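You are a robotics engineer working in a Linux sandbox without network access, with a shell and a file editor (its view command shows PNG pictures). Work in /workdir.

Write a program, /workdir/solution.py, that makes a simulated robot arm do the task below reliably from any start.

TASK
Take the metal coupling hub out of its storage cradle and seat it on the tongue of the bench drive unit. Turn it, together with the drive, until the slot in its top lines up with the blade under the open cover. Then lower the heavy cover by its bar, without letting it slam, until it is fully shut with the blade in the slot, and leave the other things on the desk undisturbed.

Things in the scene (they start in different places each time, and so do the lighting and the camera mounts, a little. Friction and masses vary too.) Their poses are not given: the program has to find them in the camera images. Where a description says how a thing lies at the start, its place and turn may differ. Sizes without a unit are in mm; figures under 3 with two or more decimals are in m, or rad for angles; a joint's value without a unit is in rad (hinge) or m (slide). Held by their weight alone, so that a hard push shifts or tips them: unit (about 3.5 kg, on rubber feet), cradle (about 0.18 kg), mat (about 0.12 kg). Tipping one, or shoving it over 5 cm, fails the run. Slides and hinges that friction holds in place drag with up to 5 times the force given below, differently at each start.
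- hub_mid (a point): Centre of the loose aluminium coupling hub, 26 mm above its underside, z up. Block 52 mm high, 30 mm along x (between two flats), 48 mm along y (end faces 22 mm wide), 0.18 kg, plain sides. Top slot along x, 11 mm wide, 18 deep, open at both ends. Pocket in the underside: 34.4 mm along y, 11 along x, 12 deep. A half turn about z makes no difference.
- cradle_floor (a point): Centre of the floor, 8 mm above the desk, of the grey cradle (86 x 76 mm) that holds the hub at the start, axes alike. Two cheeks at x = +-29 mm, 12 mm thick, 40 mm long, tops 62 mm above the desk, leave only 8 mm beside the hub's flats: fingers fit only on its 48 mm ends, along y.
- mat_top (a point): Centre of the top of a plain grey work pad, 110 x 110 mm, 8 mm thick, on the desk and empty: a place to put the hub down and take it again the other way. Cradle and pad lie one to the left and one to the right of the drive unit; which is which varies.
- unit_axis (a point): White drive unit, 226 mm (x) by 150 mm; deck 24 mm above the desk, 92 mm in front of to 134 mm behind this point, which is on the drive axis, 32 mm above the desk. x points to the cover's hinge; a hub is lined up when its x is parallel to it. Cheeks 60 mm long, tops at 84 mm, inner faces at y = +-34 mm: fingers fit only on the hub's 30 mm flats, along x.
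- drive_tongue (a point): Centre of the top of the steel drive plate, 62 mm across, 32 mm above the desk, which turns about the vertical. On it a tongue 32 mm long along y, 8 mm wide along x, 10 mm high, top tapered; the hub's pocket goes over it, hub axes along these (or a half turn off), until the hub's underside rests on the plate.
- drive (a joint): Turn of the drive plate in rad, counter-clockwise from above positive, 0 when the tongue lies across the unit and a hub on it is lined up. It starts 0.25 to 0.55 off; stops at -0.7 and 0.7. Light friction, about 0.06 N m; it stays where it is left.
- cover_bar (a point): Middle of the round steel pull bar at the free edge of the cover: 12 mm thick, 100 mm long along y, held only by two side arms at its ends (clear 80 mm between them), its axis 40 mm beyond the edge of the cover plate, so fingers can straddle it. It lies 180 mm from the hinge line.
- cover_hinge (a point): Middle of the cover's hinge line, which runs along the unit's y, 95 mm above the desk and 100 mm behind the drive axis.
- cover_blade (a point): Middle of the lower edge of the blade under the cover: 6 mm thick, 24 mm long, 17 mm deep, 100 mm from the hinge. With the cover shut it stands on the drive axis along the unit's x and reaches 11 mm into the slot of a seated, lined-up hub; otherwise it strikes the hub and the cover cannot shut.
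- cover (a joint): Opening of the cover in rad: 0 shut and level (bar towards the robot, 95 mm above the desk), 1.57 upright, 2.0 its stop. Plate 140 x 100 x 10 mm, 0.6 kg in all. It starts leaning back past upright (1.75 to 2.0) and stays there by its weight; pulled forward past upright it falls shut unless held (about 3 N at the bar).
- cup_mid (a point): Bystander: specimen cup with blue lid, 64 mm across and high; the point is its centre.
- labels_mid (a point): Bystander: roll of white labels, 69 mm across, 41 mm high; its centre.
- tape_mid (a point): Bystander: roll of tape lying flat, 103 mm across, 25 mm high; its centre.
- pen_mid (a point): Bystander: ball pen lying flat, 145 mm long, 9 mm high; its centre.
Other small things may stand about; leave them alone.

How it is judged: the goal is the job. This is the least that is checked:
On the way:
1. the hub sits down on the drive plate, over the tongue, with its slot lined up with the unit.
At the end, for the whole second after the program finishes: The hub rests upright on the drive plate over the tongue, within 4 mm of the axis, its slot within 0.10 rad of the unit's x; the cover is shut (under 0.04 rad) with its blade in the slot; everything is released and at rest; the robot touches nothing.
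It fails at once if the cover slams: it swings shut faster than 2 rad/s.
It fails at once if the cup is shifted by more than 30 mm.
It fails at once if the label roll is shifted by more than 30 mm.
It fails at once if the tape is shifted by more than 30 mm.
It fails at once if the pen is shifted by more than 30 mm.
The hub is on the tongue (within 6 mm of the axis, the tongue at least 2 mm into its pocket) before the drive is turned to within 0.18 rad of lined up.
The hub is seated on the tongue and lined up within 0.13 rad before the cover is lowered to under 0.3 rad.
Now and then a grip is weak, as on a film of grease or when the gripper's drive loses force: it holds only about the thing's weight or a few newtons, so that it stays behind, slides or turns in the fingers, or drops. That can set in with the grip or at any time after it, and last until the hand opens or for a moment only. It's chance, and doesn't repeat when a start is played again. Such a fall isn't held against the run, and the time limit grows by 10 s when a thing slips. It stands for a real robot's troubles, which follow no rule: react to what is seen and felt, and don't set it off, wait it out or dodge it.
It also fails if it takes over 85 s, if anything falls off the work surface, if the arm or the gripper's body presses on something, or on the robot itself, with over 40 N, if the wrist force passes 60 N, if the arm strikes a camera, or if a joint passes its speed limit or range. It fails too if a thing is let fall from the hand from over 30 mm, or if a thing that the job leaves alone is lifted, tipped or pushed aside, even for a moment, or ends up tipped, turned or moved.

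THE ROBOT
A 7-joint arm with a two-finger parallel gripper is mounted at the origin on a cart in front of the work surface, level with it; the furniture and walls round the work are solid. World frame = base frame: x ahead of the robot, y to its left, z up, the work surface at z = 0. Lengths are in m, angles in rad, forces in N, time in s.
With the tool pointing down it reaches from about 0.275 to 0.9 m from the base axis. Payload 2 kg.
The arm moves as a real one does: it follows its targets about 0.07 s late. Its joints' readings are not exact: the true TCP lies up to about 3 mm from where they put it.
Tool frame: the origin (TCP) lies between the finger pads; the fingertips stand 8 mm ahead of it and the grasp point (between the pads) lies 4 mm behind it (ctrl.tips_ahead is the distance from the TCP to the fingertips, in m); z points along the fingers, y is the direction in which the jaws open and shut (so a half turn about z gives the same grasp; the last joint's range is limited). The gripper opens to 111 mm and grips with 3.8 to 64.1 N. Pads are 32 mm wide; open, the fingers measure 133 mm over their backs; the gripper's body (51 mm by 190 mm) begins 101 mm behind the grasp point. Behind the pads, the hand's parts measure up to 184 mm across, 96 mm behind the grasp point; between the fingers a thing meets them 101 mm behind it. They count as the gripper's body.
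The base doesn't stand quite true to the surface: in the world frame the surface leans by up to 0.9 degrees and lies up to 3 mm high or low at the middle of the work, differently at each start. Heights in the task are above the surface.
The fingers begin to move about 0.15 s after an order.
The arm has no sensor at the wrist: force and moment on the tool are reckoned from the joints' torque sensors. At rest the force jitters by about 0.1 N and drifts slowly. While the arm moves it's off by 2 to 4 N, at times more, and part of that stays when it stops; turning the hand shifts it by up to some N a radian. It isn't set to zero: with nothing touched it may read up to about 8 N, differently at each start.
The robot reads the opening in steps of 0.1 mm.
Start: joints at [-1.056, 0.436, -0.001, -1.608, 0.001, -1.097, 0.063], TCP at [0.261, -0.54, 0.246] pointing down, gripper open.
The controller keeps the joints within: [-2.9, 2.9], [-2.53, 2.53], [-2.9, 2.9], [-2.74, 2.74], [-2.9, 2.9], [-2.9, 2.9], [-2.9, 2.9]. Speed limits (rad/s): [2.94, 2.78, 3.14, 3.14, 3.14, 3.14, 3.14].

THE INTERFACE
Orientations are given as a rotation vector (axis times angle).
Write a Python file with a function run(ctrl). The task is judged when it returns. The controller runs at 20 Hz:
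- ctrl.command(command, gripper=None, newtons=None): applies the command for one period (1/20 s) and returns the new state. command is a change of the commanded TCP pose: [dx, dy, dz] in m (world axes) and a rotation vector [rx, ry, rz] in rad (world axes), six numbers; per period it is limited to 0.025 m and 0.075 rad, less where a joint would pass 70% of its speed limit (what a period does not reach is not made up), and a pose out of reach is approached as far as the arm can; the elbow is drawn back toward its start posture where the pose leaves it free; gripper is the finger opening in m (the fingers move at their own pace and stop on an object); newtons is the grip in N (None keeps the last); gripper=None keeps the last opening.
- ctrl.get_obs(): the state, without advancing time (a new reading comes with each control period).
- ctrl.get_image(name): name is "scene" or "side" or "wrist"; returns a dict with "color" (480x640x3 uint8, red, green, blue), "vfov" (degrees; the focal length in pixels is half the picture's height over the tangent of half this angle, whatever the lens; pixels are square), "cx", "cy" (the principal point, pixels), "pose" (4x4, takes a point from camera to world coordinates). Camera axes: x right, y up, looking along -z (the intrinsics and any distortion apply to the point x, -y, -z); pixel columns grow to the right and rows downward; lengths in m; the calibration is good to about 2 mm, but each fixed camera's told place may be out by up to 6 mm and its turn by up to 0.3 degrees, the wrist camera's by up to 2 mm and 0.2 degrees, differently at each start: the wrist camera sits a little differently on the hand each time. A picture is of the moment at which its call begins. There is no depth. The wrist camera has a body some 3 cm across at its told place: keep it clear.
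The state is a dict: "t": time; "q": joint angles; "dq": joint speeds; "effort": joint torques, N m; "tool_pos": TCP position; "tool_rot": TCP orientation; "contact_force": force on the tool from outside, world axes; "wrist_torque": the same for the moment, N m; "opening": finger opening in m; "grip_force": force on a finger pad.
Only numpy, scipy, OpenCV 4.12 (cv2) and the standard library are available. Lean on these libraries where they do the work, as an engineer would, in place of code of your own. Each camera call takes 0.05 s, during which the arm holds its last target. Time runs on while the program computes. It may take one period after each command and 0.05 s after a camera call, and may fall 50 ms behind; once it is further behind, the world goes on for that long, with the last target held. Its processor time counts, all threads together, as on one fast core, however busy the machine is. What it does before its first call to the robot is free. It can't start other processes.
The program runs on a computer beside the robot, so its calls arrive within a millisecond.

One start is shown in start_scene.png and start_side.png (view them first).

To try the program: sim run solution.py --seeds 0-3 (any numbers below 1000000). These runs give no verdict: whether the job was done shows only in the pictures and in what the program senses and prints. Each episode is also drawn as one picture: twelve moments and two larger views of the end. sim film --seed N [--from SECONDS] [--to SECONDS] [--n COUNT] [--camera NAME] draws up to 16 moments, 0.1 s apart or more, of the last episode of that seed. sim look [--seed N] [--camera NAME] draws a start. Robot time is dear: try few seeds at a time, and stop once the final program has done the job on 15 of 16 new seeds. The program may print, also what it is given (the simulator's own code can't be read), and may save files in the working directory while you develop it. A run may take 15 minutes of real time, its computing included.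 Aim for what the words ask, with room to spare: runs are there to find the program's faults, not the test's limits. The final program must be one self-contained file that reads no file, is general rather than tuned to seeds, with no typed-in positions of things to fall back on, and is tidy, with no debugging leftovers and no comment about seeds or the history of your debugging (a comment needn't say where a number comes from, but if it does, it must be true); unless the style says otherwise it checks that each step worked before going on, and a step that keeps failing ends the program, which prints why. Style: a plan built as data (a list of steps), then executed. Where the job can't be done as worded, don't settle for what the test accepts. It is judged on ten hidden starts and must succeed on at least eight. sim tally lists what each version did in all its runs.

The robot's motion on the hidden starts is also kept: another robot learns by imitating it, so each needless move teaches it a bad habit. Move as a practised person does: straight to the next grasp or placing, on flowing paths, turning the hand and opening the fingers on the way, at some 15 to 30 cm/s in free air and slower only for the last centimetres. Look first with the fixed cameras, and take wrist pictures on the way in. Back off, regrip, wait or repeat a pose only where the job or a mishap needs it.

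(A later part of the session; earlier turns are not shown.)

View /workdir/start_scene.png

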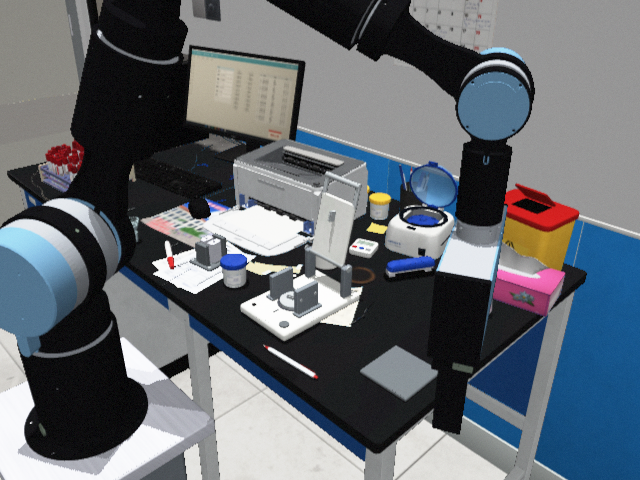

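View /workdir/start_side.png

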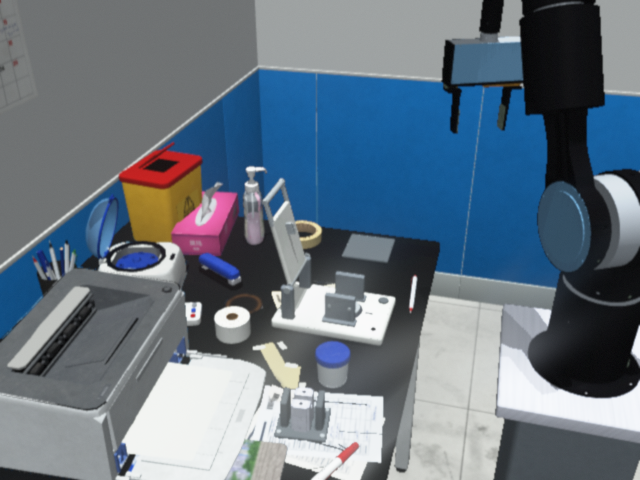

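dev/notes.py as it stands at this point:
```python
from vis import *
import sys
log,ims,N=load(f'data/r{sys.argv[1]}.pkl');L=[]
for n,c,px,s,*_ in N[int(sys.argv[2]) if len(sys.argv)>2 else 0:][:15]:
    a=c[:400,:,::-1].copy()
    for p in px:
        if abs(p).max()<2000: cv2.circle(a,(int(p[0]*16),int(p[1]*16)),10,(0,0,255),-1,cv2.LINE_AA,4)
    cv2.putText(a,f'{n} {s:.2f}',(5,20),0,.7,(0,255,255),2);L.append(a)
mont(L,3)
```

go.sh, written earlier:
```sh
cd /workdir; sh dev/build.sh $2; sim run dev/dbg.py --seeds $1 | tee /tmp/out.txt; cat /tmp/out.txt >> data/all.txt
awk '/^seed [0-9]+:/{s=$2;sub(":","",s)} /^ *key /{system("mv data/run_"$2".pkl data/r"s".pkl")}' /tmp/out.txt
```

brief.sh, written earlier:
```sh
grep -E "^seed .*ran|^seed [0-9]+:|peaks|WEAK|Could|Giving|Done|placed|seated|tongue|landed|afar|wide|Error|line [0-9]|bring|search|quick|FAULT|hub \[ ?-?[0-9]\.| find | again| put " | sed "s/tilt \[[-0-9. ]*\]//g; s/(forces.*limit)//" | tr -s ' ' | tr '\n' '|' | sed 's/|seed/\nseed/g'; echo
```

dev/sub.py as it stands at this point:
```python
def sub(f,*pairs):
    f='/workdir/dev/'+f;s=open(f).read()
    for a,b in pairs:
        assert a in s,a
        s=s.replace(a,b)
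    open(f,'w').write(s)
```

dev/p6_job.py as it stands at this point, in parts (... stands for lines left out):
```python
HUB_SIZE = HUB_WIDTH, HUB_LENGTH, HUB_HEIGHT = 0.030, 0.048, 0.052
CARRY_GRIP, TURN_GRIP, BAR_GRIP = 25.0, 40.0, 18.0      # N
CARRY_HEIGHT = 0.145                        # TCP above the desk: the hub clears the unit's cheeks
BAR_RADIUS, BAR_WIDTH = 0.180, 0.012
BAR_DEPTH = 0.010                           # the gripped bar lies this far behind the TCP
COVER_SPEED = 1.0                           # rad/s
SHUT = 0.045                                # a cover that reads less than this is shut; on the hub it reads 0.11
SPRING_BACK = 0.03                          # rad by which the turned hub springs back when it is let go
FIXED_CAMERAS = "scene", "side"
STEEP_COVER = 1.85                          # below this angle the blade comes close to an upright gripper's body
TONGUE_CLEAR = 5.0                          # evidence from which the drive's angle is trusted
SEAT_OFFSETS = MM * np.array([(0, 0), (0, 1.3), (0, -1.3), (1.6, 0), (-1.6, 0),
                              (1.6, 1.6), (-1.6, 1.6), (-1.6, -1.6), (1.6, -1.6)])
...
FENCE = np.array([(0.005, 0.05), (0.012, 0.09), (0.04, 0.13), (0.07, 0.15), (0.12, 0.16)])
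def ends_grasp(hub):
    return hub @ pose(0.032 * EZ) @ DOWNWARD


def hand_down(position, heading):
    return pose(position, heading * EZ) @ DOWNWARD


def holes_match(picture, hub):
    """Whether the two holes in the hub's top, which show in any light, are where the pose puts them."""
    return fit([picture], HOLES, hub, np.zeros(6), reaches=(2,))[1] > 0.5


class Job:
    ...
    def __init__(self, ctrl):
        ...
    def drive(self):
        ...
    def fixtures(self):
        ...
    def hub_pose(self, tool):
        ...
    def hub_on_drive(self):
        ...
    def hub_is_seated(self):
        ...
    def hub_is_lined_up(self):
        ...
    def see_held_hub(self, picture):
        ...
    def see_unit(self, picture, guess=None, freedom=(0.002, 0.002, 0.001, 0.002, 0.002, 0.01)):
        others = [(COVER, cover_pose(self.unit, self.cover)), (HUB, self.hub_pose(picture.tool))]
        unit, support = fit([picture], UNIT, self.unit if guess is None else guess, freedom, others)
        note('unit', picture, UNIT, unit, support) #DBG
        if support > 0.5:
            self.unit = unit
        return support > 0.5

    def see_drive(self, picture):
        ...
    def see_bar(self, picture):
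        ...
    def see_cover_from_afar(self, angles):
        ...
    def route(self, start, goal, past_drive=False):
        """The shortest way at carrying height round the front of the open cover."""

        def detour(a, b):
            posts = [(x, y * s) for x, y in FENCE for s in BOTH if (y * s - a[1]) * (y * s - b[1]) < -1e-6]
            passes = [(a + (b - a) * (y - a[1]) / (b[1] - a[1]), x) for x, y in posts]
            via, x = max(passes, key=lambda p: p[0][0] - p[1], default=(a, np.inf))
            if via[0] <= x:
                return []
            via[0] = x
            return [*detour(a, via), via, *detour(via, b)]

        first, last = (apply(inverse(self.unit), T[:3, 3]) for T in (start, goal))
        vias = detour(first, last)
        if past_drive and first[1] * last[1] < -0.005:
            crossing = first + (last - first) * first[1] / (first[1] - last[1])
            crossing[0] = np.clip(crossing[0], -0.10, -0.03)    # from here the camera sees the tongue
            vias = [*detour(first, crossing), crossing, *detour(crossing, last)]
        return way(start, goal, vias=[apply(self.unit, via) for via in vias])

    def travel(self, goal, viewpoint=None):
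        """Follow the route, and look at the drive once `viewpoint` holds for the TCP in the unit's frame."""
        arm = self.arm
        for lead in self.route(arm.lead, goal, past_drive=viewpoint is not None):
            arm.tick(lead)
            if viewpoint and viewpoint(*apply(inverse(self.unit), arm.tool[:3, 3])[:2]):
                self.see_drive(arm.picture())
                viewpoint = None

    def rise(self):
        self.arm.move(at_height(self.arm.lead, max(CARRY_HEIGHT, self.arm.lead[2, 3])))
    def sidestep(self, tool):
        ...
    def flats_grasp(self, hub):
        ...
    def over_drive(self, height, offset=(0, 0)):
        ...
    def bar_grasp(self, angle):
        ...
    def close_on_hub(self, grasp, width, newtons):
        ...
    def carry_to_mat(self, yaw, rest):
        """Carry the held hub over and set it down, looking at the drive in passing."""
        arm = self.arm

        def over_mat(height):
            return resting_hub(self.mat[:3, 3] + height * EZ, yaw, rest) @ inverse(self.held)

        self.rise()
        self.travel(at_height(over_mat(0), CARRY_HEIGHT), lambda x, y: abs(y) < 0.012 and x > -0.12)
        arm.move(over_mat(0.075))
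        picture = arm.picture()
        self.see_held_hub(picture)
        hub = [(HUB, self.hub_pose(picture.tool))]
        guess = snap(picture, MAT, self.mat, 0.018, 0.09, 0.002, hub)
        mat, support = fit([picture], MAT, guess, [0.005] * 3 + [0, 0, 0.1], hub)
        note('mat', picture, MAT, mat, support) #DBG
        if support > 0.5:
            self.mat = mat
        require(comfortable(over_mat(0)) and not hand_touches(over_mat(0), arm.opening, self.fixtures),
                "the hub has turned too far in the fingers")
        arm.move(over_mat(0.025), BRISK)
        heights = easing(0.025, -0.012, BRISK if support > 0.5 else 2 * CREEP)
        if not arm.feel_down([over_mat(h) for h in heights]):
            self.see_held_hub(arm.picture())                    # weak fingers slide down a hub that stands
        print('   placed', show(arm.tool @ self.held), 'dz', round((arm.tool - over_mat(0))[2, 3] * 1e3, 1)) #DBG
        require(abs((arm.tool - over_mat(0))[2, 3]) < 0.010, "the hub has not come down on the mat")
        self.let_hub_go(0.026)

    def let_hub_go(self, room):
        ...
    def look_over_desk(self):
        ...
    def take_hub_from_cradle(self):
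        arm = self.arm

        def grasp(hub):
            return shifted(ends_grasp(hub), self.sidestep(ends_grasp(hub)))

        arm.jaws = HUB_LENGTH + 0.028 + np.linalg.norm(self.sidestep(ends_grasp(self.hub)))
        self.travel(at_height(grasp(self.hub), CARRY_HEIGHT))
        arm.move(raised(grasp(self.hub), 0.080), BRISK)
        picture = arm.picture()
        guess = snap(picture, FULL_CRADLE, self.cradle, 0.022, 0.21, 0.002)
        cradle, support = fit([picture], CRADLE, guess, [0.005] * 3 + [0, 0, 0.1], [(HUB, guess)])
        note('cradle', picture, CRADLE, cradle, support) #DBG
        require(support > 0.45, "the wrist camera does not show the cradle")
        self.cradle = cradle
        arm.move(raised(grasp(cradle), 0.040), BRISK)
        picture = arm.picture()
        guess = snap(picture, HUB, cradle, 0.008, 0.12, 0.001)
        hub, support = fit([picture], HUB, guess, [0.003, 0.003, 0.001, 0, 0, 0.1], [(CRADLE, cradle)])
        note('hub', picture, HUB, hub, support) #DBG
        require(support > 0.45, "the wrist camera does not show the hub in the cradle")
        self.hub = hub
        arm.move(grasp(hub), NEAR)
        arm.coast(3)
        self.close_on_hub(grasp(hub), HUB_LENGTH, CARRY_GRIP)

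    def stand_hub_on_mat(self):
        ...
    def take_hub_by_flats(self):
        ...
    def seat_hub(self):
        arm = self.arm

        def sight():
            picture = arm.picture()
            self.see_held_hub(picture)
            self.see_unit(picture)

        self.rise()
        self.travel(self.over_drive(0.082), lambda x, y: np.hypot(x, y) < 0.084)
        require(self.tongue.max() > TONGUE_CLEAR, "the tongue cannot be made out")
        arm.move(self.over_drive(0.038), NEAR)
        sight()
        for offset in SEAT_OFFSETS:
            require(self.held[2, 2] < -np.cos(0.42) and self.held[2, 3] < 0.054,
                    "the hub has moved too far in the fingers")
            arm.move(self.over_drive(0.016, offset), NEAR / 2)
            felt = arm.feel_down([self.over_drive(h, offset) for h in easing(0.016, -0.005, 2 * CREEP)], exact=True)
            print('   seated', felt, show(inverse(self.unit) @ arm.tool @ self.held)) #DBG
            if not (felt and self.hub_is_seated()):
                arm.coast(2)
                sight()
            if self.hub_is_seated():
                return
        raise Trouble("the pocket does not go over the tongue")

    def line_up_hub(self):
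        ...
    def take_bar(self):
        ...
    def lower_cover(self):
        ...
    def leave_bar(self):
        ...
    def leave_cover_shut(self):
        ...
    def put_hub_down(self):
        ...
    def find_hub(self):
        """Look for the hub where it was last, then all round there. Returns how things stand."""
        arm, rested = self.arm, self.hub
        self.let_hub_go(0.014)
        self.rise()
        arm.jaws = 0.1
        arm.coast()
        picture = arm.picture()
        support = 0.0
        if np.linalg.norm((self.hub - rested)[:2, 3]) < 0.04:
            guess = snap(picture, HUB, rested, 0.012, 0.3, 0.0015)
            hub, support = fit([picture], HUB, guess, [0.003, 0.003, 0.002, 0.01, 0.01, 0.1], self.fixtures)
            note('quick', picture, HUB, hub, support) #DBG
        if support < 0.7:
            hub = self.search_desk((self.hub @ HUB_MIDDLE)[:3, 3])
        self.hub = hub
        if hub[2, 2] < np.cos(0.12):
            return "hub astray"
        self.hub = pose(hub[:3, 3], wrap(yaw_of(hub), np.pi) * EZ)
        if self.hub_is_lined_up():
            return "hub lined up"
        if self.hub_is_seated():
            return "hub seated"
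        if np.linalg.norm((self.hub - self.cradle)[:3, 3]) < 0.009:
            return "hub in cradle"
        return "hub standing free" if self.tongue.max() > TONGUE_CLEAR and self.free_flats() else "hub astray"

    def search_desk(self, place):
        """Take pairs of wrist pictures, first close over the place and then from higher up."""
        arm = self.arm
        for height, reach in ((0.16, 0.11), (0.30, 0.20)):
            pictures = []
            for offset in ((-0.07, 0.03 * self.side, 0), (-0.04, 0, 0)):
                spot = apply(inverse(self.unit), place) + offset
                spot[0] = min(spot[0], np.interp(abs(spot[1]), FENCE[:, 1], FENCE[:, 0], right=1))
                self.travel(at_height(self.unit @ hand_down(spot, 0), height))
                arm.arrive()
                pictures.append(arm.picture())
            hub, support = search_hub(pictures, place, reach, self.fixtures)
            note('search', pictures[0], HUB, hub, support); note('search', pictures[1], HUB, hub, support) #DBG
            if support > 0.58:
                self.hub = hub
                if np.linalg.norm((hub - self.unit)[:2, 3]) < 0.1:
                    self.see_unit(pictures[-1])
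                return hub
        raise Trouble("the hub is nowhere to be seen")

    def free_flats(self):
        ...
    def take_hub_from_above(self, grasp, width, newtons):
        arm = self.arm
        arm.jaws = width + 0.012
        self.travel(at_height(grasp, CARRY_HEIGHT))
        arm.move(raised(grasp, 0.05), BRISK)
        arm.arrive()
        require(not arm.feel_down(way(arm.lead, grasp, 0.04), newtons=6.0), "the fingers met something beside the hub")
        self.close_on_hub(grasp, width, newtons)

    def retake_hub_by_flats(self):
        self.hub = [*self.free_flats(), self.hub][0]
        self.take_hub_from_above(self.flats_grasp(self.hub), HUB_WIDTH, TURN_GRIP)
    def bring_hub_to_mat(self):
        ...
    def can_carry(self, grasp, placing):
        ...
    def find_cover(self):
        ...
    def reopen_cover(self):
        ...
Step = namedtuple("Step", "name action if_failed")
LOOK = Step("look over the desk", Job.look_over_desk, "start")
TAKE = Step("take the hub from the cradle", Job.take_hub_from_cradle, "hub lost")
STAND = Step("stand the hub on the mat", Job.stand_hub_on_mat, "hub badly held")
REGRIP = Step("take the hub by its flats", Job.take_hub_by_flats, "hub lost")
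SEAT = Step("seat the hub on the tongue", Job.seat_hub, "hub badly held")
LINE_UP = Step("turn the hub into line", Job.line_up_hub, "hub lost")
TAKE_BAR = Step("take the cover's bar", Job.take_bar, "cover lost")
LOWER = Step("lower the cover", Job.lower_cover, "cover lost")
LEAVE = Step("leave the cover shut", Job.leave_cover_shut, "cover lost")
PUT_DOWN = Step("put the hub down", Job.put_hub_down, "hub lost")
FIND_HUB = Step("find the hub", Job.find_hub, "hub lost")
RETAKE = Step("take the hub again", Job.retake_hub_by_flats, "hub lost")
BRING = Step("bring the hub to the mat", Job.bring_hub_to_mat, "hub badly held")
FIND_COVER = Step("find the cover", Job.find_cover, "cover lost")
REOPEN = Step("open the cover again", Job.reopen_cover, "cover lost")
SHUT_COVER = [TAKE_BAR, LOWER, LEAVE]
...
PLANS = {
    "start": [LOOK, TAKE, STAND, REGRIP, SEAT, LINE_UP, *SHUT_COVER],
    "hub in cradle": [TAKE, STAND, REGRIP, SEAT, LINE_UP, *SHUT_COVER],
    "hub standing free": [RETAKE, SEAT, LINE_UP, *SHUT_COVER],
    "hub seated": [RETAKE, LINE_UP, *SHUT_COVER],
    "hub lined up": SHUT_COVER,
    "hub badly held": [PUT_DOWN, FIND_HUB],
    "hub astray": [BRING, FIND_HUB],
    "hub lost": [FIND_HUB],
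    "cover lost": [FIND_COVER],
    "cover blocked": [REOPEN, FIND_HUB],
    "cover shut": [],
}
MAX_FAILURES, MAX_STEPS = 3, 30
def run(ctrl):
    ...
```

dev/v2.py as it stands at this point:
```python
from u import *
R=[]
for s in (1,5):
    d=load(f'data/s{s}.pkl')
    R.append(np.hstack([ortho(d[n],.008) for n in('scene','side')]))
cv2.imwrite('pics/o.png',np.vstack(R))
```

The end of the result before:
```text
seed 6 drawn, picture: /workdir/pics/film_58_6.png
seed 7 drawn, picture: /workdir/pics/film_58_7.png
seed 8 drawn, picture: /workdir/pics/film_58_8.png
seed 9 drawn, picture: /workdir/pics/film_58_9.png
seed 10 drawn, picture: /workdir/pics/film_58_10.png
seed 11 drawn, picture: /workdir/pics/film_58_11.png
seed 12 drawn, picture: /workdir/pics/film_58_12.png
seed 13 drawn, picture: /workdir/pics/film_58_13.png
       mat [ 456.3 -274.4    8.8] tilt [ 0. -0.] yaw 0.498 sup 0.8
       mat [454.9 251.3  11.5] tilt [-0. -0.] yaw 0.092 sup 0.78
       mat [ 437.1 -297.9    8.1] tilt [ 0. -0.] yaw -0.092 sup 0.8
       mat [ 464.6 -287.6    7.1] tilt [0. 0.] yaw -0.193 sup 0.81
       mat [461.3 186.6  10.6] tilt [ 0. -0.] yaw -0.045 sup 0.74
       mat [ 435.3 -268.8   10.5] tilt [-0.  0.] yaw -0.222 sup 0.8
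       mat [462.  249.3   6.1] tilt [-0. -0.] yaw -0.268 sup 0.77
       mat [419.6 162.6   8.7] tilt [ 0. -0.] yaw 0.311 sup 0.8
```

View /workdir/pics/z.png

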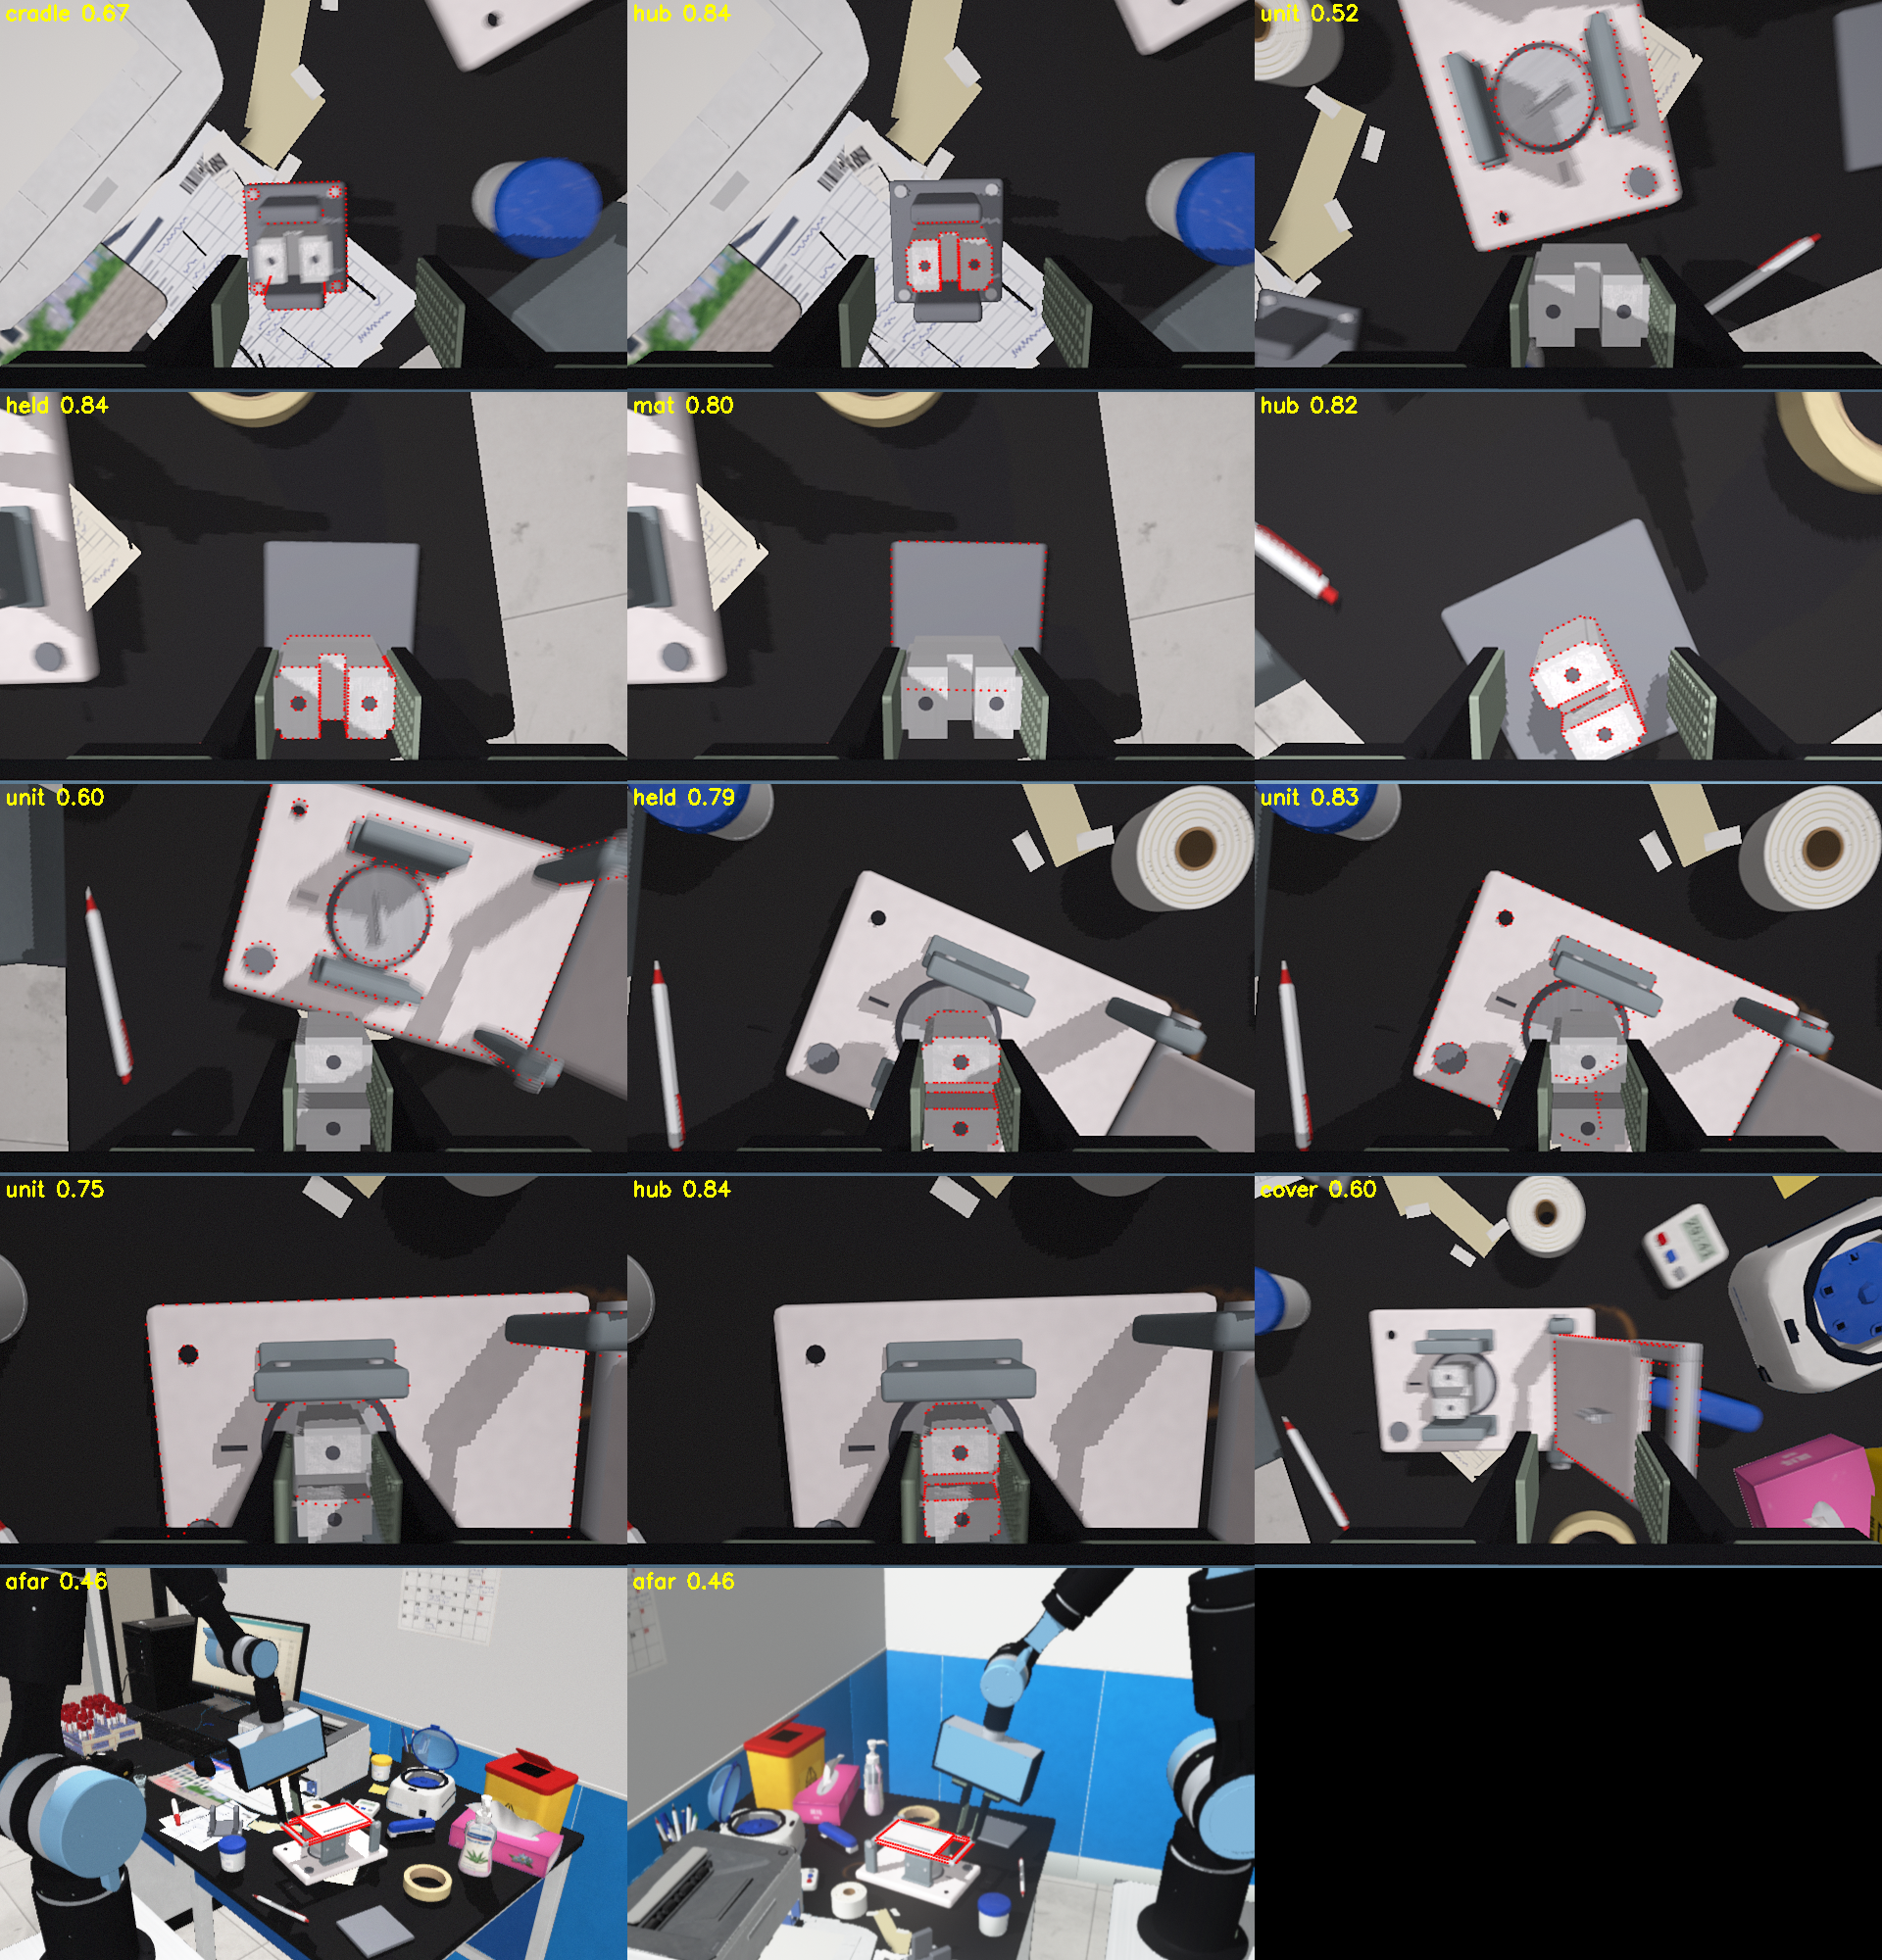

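```bash
cd /workdir; python3 - <<'E'
import sys;sys.path.insert(0,'/workdir/dev')
from sub import sub
sub('p6_job.py',("""        if support > 0.5:
            self.unit = unit
        return support > 0.5""","""        if support > 0.35:
            self.unit = unit
        return support > 0.35"""),
("arm.move(over_mat(0.075))","arm.move(over_mat(0.040), BRISK)"),
("        arm.move(over_mat(0.025), BRISK)\n","        arm.move(over_mat(0.030), BRISK)\n"),("easing(0.025, -0.012","easing(0.030, -0.012"),
('support > 0.45, "the wrist camera does not show the cradle"','support > 0.4, "the wrist camera does not show the cradle"'))
E
cat > dev/fault.py <<'E'
def FAULT(s,g,n):
    sc=[i for i in s.ims if i['name']=='scene']
    k=int(abs(sc[0]['pose'][0,3])*1e7)%1000000
    name,delay=pickle.load(open('/workdir/data/faults.pkl','rb'))[k];t=s.c.get_obs()['t']
    if s.step is globals()[name] and not hasattr(s,'t0'): s.t0=t;s.w=s.c.get_obs()['opening'];print('FAULT',name,delay)
    if hasattr(s,'t0') and 0<=t-s.t0-delay<.22: return s.w+.003,n
    return g,n
E
cat > dev/ft.sh <<'E'
cd /workdir; python3 - "$@" <<'P'
import sys,pickle
F={}
for a in sys.argv[1:]:
    s,n,d=a.split(':');F[int(abs(pickle.load(open(f'data/s{s}.pkl','rb'))['scene']['pose'][0,3])*1e7)%1000000]=(n,float(d))
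pickle.dump(F,open('data/faults.pkl','wb'))
P
for a in "$@"; do l=${a%%:*}; done; sh dev/go.sh ${1%%:*}-$l dev/fault.py | sh dev/brief.sh
E
sh dev/ft.sh 14:STAND:0.0 15:STAND:1.3 16:SEAT:0.6
```

```text
seed 14: ran (24.62 s, 0.57 s of it while the program computed)| peaks : {'wrist_N': 20.21, 'joint_speed': 0.33}| FAULT STAND 0.0| WEAK 5.12 1.2345951050519943| Could not stand the hub on the mat: it slipped out of the fingers.| 5.47 find the hub| quick [457.8 212. 6.3] yaw -0.038 sup 0.78| tongue 0.44 28.345| placed [ 503.8 -317.8 9.4] yaw 0.143 dz 1.4| 13.43 seat the hub on the tongue| tongue 0.44 29.237| seated True [ 0.2 -0. 0.5] yaw 0.440| hub [-0.1 0. 1.1] yaw -0.006 sup 0.73| landed True 2.2| afar 0.0 0.39| Done: the hub is seated and lined up, and the cover is shut.
seed 15: ran (27.54 s, 8.64 s of it while the program computed)| peaks : {'wrist_N': 3.05, 'joint_speed': 0.26}| FAULT STAND 1.3| WEAK 6.54 0.0| tongue 0.32 15.963| Could not stand the hub on the mat: it slipped out of the fingers.| 6.84 find the hub| search [ 485.7 -120.4 48.1] yaw 2.970 sup 0.45| search [ 485.7 -120.4 48.1] yaw 2.970 sup 0.45| search [ 373.3 -300.3 19.6] yaw -2.914 sup 0.54| search [ 373.3 -300.3 19.6] yaw -2.914 sup 0.54| Could not find the hub: the hub is nowhere to be seen.| 13.39 find the hub| quick [404.8 -88.4 114.7] yaw -0.167 sup 0.2| search [ 483.8 -117. 47.5] yaw 2.972 sup 0.41| search [ 483.8 -117. 47.5] yaw 2.972 sup 0.41| search [ 377.1 -291.9 39.1] yaw -2.930 sup 0.56| search [ 377.1 -291.9 39.1] yaw -2.930 sup 0.56| Could not find the hub: the hub is nowhere to be seen.| 19.99 find the hub| quick [404.8 -88. 114.7] yaw -0.168 sup 0.2| search [ 484.4 -131.3 -9.9] yaw 2.908 sup 0.45| search [ 484.4 -131.3 -9.9] yaw 2.908 sup 0.45| search [ 377.2 -300.8 16.2] yaw -2.881 sup 0.56| search [ 377.2 -300.8 16.2] yaw -2.881 sup 0.56| Could not find the hub: the hub is nowhere to be seen.| Giving up: this step keeps failing.
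seed 16: ran (46.08 s, 4.28 s of it while the program computed)| peaks : {'wrist_N': 24.97, 'joint_speed': 0.7}| tongue 0.3 24.162| placed [478.9 170.2 9.3] yaw -0.066 dz 0.9| 9.04 seat the hub on the tongue| FAULT SEAT 0.6| WEAK 9.89 0.0| tongue 0.3 21.443| Could not seat the hub on the tongue: it slipped out of the fingers.| 10.14 find the hub| search [420.4 176.2 4.3] yaw -1.826 sup 0.54| search [420.4 176.2 4.3] yaw -1.826 sup 0.54| search [506.8 164.1 25.6] yaw 3.059 sup 0.83| search [506.8 164.1 25.6] yaw 3.059 sup 0.83| 17.29 bring the hub to the mat| bring 1 [484.3 177. 35.1] yaw 2.670 [477.8 163.5 35.1] yaw 1.571 0.026| wide in-hand search 0.53 0.1404475551098585| Could not bring the hub to the mat: the hub has turned too far in the fingers.| 24.41 put the hub down| 27.46 find the hub| quick [479. 174.4 12.7] yaw 1.541 sup 0.68| search [477.2 182.2 10.6] yaw 1.548 sup 0.9| search [477.2 182.2 10.6] yaw 1.548 sup 0.9| 31.77 take the hub again| 34.52 seat the hub on the tongue| tongue 0.3 25.631| seated True [ 0.2 -0.2 0.9] yaw 0.313| hub [0. 0.2 0.8] yaw -0.000 sup 0.72| landed True 0.7| afar -0.01 0.51| Done: the hub is seated and lined up, and the cover is shut.|
```

```bash
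cd /workdir; grep -A32 "9.04 seat" /tmp/out.txt; python3 dev/notes.py 16 6; cp pics/z.png pics/z2.png; python3 dev/notes.py 15 1; python3 -c "
import cv2;a=cv2.imread('pics/z.png')[:800];b=cv2.imread('pics/z2.png')[:1200];cv2.imwrite('pics/z.png',cv2.vconcat([a,b]))"; sim film --seed 16 --from 17 --to 28 --n 12 --camera side; mkdir -p data/drops; cp data/r15.pkl data/drops/a15.pkl; cp data/r16.pkl data/drops/a16.pkl
```

View /workdir/pics/z.png

```text
    9.04 seat the hub on the tongue
    FAULT SEAT 0.6
      WEAK 9.89 0.0
       unit [470.6   0.5  33.6] tilt [ 0.003 -0.   ] yaw -0.048 sup 0.81
       tongue 0.3 21.443
    Could not seat the hub on the tongue: it slipped out of the fingers.
    10.14 find the hub
       search [420.4 176.2   4.3] tilt [-0.98  -0.189] yaw -1.826 sup 0.54
       search [420.4 176.2   4.3] tilt [-0.98  -0.189] yaw -1.826 sup 0.54
       search [506.8 164.1  25.6] tilt [-0.864  0.494] yaw 3.059 sup 0.83
       search [506.8 164.1  25.6] tilt [-0.864  0.494] yaw 3.059 sup 0.83
    17.29 bring the hub to the mat
       bring 1 [484.3 177.   35.1] tilt [ 0.596 -0.374] yaw 2.670 [477.8 163.5  35.1] tilt [0.    0.641] yaw 1.571 0.026
       wide in-hand search 0.53 0.1404475551098585
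       held [-14.5  -0.3  29.4] tilt [0.715 0.003] yaw 0.036 sup 0.77
       mat [484.1 188.4   8.4] tilt [-0.  0.] yaw 0.094 sup 0.0
    Could not bring the hub to the mat: the hub has turned too far in the fingers.
    24.41 put the hub down
    27.46 find the hub
       quick [479.  174.4  12.7] tilt [-0.01   0.095] yaw 1.541 sup 0.68
       search [477.2 182.2  10.6] tilt [-0.018 -0.026] yaw 1.548 sup 0.9
       search [477.2 182.2  10.6] tilt [-0.018 -0.026] yaw 1.548 sup 0.9
    31.77 take the hub again
    34.52 seat the hub on the tongue
       unit [470.7   0.6  33.9] tilt [0.004 0.   ] yaw -0.048 sup 0.85
       tongue 0.3 25.631
       held [-1.7 -0.3 33.1] tilt [ 0.01 -0.  ] yaw -1.577 sup 0.74
       unit [470.2   0.3  33.9] tilt [0.004 0.001] yaw -0.049 sup 0.81
       seated True [ 0.2 -0.2  0.9] tilt [-0.006  0.004] yaw 0.313
    37.77 turn the hub into line
       unit [470.3  -0.1  33.8] tilt [0.004 0.002] yaw -0.050 sup 0.87
       hub [0.  0.2 0.8] tilt [-0.001 -0.002] yaw -0.000 sup 0.72
    38.72 take the cover's bar
picture: /workdir/pics/part_0_16.png
```

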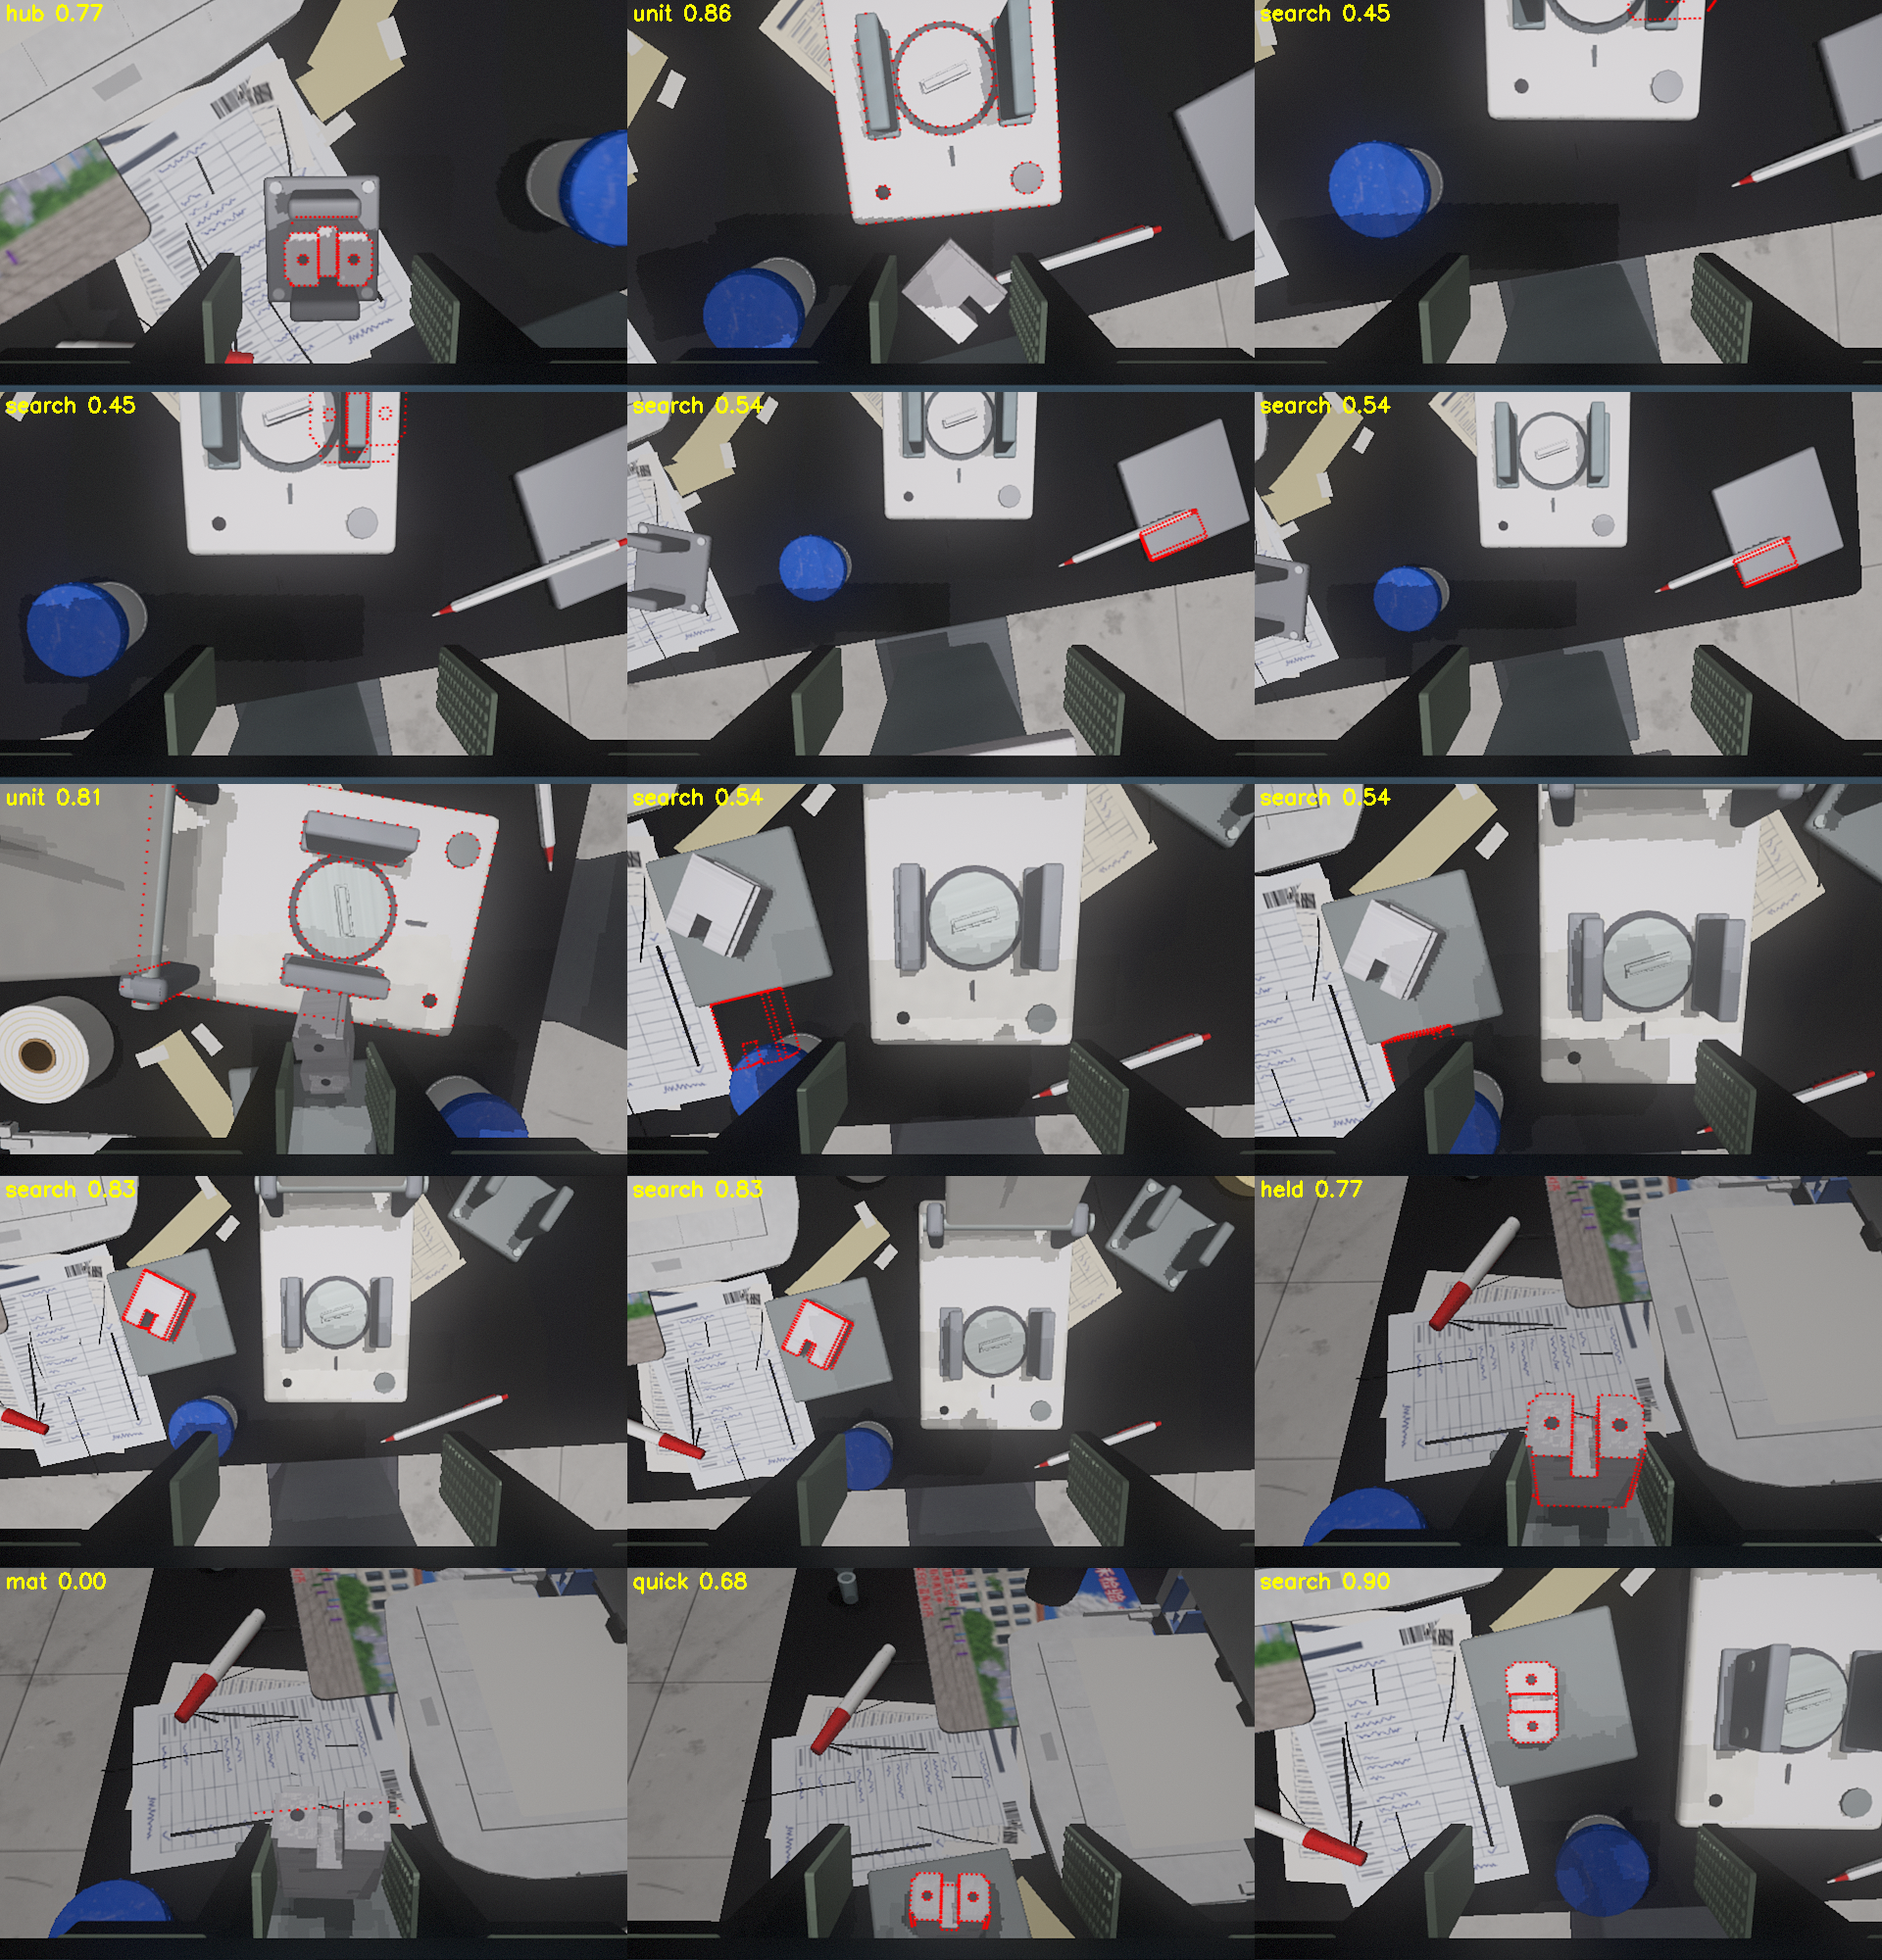

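```bash
cd /workdir; python3 - <<'E'
import sys;sys.path.insert(0,'/workdir/dev')
from sub import sub
sub('p6_job.py',
("np.clip(crossing[0], -0.10, -0.03)    # from here the camera sees the tongue","np.clip(crossing[0], -0.06, -0.03)    # over the deck, where the camera sees the tongue"),
("return way(start, goal, vias=[apply(self.unit, via) for via in vias])","spin = SPIN / 2 if leans_far(start) or leans_far(goal) else SPIN\n        return way(start, goal, FAST, spin, [apply(self.unit, via) for via in vias])"),
("""                viewpoint = None
""","""                viewpoint = None
        if leans_far(goal):
            arm.arrive()
"""),
("def holes_match","def leans_far(tool):\n    return tool[2, 2] > -np.cos(0.42)\n\n\ndef holes_match"),
("require(self.held[2, 2] < -np.cos(0.42) and self.held[2, 3] < 0.054,\n                    \"the hub has moved too far in the fingers\")","require(not leans_far(self.over_drive(0)) and self.held[2, 3] < 0.054,\n                    \"the hub has moved too far in the fingers\")"),
("""        require(comfortable(over_mat(0)) and not hand_touches(over_mat(0), arm.opening, self.fixtures),
                "the hub has turned too far in the fingers")
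""","""        if np.linalg.norm(turn_between(arm.lead, over_mat(0))) > 0.15:
            require(comfortable(over_mat(0)) and not hand_touches(over_mat(0), arm.opening, self.fixtures),
                    "the hub has turned too far in the fingers")
"""),
("if support > 0.58:","if support > 0.62:"),
("if support < 0.7:\n            hub = self.search_desk","if support < 0.62:\n            hub = self.search_desk"),
("""        arm.arrive()
        require(not arm.feel_down(""","""        arm.arrive()
        picture = arm.picture()
        hub, support = fit([picture], HUB, self.hub, [0.003, 0.003, 0.001, 0.02, 0.02, 0.02], self.fixtures)
        note('again', picture, HUB, hub, support) #DBG
        if support > 0.55:
            grasp, self.hub = hub @ inverse(self.hub) @ grasp, hub
        arm.move(raised(grasp, 0.04), NEAR / 2)
        require(not arm.feel_down("""))
sub('fault.py',("name,delay=","name,delay,dur="),("<.22","<dur"))
sub('ft.sh',("s,n,d=a.split(':')","s,n,d,u=(a.split(':')+['.22'])[:4]"),("(n,float(d))","(n,float(d),float(u))"))
E
sh dev/ft.sh 17:SEAT:1.9 18:LINE_UP:0.1:0.4 19:STAND:1.2 20:LOWER:0.25; for s in 17 18 19 20; do cp data/r$s.pkl data/drops/a$s.pkl; done
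```

```text
seed 17: ran (29.49 s, 1.29 s of it while the program computed)| peaks : {'wrist_N': 49.78, 'joint_speed': 0.28}| tongue 0.43 25.737| placed [ 560.8 -315.4 5.6] yaw -0.053 dz 0.9| 10.42 seat the hub on the tongue| FAULT SEAT 1.9| tongue 0.43 22.467| WEAK 12.57 0.0| seated True [-0.4 -1.7 22.4] yaw 0.427| Could not seat the hub on the tongue: it slipped out of the fingers.| 12.87 find the hub| search [485.3 -22.3 32.7] yaw 0.396 sup 0.8| search [485.3 -22.3 32.7] yaw 0.396 sup 0.8| 17.29 take the hub again| again [483.4 -22.2 33.2] yaw 0.391 sup 0.73| hub [0. 0.2 0.7] yaw 0.007 sup 0.55| landed True 1.3| afar 0.0 0.47| Done: the hub is seated and lined up, and the cover is shut.
seed 18: ran (25.64 s, 0.49 s of it while the program computed)| peaks : {'wrist_N': 32.97, 'joint_speed': 0.33}| tongue 0.45 25.772| placed [ 446.7 -299.6 8.2] yaw -0.172 dz 1.0| 10.34 seat the hub on the tongue| tongue 0.45 21.257| seated True [ 0.3 -0.2 0.6] yaw 0.450| FAULT LINE_UP 0.1| WEAK 13.74 0.0| hub [0. 0.3 0.4] yaw 0.081 sup 0.67| Could not turn the hub into line: the hub did not follow the hand.| 14.54 find the hub| quick [ 489.9 -114.5 33.8] yaw -0.076 sup 0.72| 15.24 take the hub again| again [ 489.7 -114.2 33.9] yaw -0.077 sup 0.71| hub [0.3 0.3 0.4] yaw 0.015 sup 0.67| landed True 1.0| afar -0.01 0.47| Done: the hub is seated and lined up, and the cover is shut.
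seed 19: stopped at 85.00 s: out of time (85.0 s, 12.92 s of it while the program computed)| peaks : {'wrist_N': 16.45, 'joint_speed': 0.37}| FAULT STAND 1.2| WEAK 6.29 0.0| tongue 0.33 12.304| Could not stand the hub on the mat: it slipped out of the fingers.| 6.64 find the hub| search [495.2 -55.6 24.7] yaw 1.369 sup 0.53| search [495.2 -55.6 24.7] yaw 1.369 sup 0.53| search [393. 72.4 24.1] yaw -0.448 sup 0.75| search [393. 72.4 24.1] yaw -0.448 sup 0.75| 12.62 bring the hub to the mat| bring 2 [381.8 49.1 28.3] yaw -0.446 [ 379.7 -227. 39. ] yaw -0.540 0.024| again [396.1 73.3 25.8] yaw -0.446 sup 0.75| tongue 0.38 24.386| wide in-hand search 0.68 0.02380379829692709| placed [ 397.3 -208.1 30.8] yaw -0.540 dz 4.0| 18.77 find the hub| quick [ 398. -208.7 30.3] yaw -0.533 sup 0.61| search [ 398.1 -208.2 29.9] yaw -0.535 sup 0.73| search [ 398.1 -208.2 29.9] yaw -0.535 sup 0.73| 22.18 bring the hub to the mat| bring 2 [ 384.9 -230.6 37.3] yaw -0.535 [ 384.4 -230.8 33.8] yaw -0.540 0.024| again [ 397.8 -209. 29.4] yaw -0.529 sup 0.59| wide in-hand search 0.75 0.00507450442562592| placed [ 398. -208.8 28.8] yaw -0.540 dz 2.3| 26.97 find the hub| quick [ 397.9 -208.4 29.8] yaw -0.540 sup 0.62| search [ 398.2 -207.9 30. ] yaw -0.545 sup 0.7| search [ 398.2 -207.9 30. ] yaw -0.545 sup 0.7| 30.49 bring the hub to the mat| bring 2 [ 384.8 -230.2 37.4] yaw -0.545 [ 383.9 -230.8 33.5] yaw -0.541 0.024| again [ 398. -208.7 29.6] yaw -0.540 sup 0.59| wide in-hand search 0.75 0.014984871960062747| placed [ 396.2 -208.4 29.2] yaw -0.541 dz 2.8| 35.15 find the hub| quick [ 397.2 -208.6 30. ] yaw -0.538 sup 0.61| search [ 397.4 -208. 30.2] yaw -0.540 sup 0.72| search [ 397.4 -208. 30.2] yaw -0.540 sup 0.72| 38.68 bring the hub to the mat| bring 2 [ 384.1 -230.3 37.6] yaw -0.540 [ 383.9 -230.8 33.4] yaw -0.541 0.024| again [ 397.3 -208.8 29.7] yaw -0.537 sup 0.59| wide in-hand search 0.75 0.014586759779109237| placed [ 396.2 -208.4 29.1] yaw -0.541 dz 2.8| 43.33 find the hub| quick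 [ 397.4 -208.7 29.7] yaw -0.540 sup 0.62| search [ 397.8 -208.3 30.1] yaw -0.546 sup 0.71| search [ 397.8 -208.3 30.1] yaw -0.546 sup 0.71| 46.77 bring the hub to the mat| bring 2 [ 384.3 -230.5 37.4] yaw -0.546 [ 383.9 -230.9 33.3] yaw -0.541 0.024| again [ 397.5 -209. 29.6] yaw -0.541 sup 0.59| wide in-hand search 0.75 0.015269589925020258| placed [ 397.8 -208.8 28.9] yaw -0.541 dz 2.5| 51.62 find the hub| quick [ 397.9 -208.5 29.8] yaw -0.540 sup 0.62| search [ 398.2 -208.1 30. ] yaw -0.545 sup 0.71| search [ 398.2 -208.1 30. ] yaw -0.545 sup 0.71| 55.17 bring the hub to the mat| bring 2 [ 384.7 -230.3 37.4] yaw -0.545 [ 383.9 -230.9 33.4] yaw -0.541 0.024| again [ 397.9 -208.8 29.5] yaw -0.540 sup 0.59| wide in-hand search 0.75 0.008902233987665285| placed [ 397.5 -208.8 29.1] yaw -0.541 dz 2.7| 60.00 find the hub| quick [ 397.6 -208.6 30. ] yaw -0.540 sup 0.61| search [ 397.9 -208. 30.1] yaw -0.545 sup 0.72| search [ 397.9 -208. 30.1] yaw -0.545 sup 0.72| 63.38 bring the hub to the mat| bring 2 [ 384.4 -230.3 37.4] yaw -0.545 [ 383.9 -230.8 33.4] yaw -0.541 0.024| again [ 397.7 -208.8 29.6] yaw -0.540 sup 0.59| wide in-hand search 0.75 0.00875704942839494| placed [ 397.3 -208.8 29.2] yaw -0.541 dz 2.7| 68.19 find the hub| quick [ 397.6 -208.6 30.1] yaw -0.538 sup 0.62| search [ 397.9 -208.2 30. ] yaw -0.542 sup 0.72| search [ 397.9 -208.2 30. ] yaw -0.542 sup 0.72| 71.50 bring the hub to the mat| bring 2 [ 384.5 -230.4 37.4] yaw -0.542 [ 383.9 -230.9 33.4] yaw -0.541 0.024| again [ 397.6 -208.9 29.5] yaw -0.537 sup 0.59| wide in-hand search 0.75 0.0050399293320189265| placed [ 397.4 -208.8 29.1] yaw -0.541 dz 2.7| 76.31 find the hub| quick [ 397.5 -208.5 29.9] yaw -0.540 sup 0.62| search [ 397.8 -208. 30. ] yaw -0.545 sup 0.72| search [ 397.8 -208. 30. ] yaw -0.545 sup 0.72| 79.91 bring the hub to the mat| bring 2 [ 384.4 -230.3 37.3] yaw -0.545 [ 383.9 -230.8 33.4] yaw -0.541 0.024| again [ 397.6 -208.7 29.6] yaw -0.540 sup 0.59| wide in-hand search 0.75 0.010575229012792245|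 placed [ 397.3 -208.8 29.1] yaw -0.541 dz 2.7| 84.67 find the hub
seed 20: ran (22.17 s, 0.47 s of it while the program computed)| peaks : {'wrist_N': 28.15, 'joint_speed': 0.25}| tongue 0.25 11.323| placed [ 387.2 -184.9 9.1] yaw 0.006 dz 0.5| 10.37 seat the hub on the tongue| tongue 0.25 24.914| seated True [ 0.1 -0.1 0.4] yaw 0.250| hub [-0. -0.1 0.7] yaw -0.010 sup 0.58| FAULT LOWER 0.25| WEAK 17.07 0.6056886725127697| landed True -5.5| afar -0.01 0.46| Done: the hub is seated and lined up, and the cover is shut.|
```

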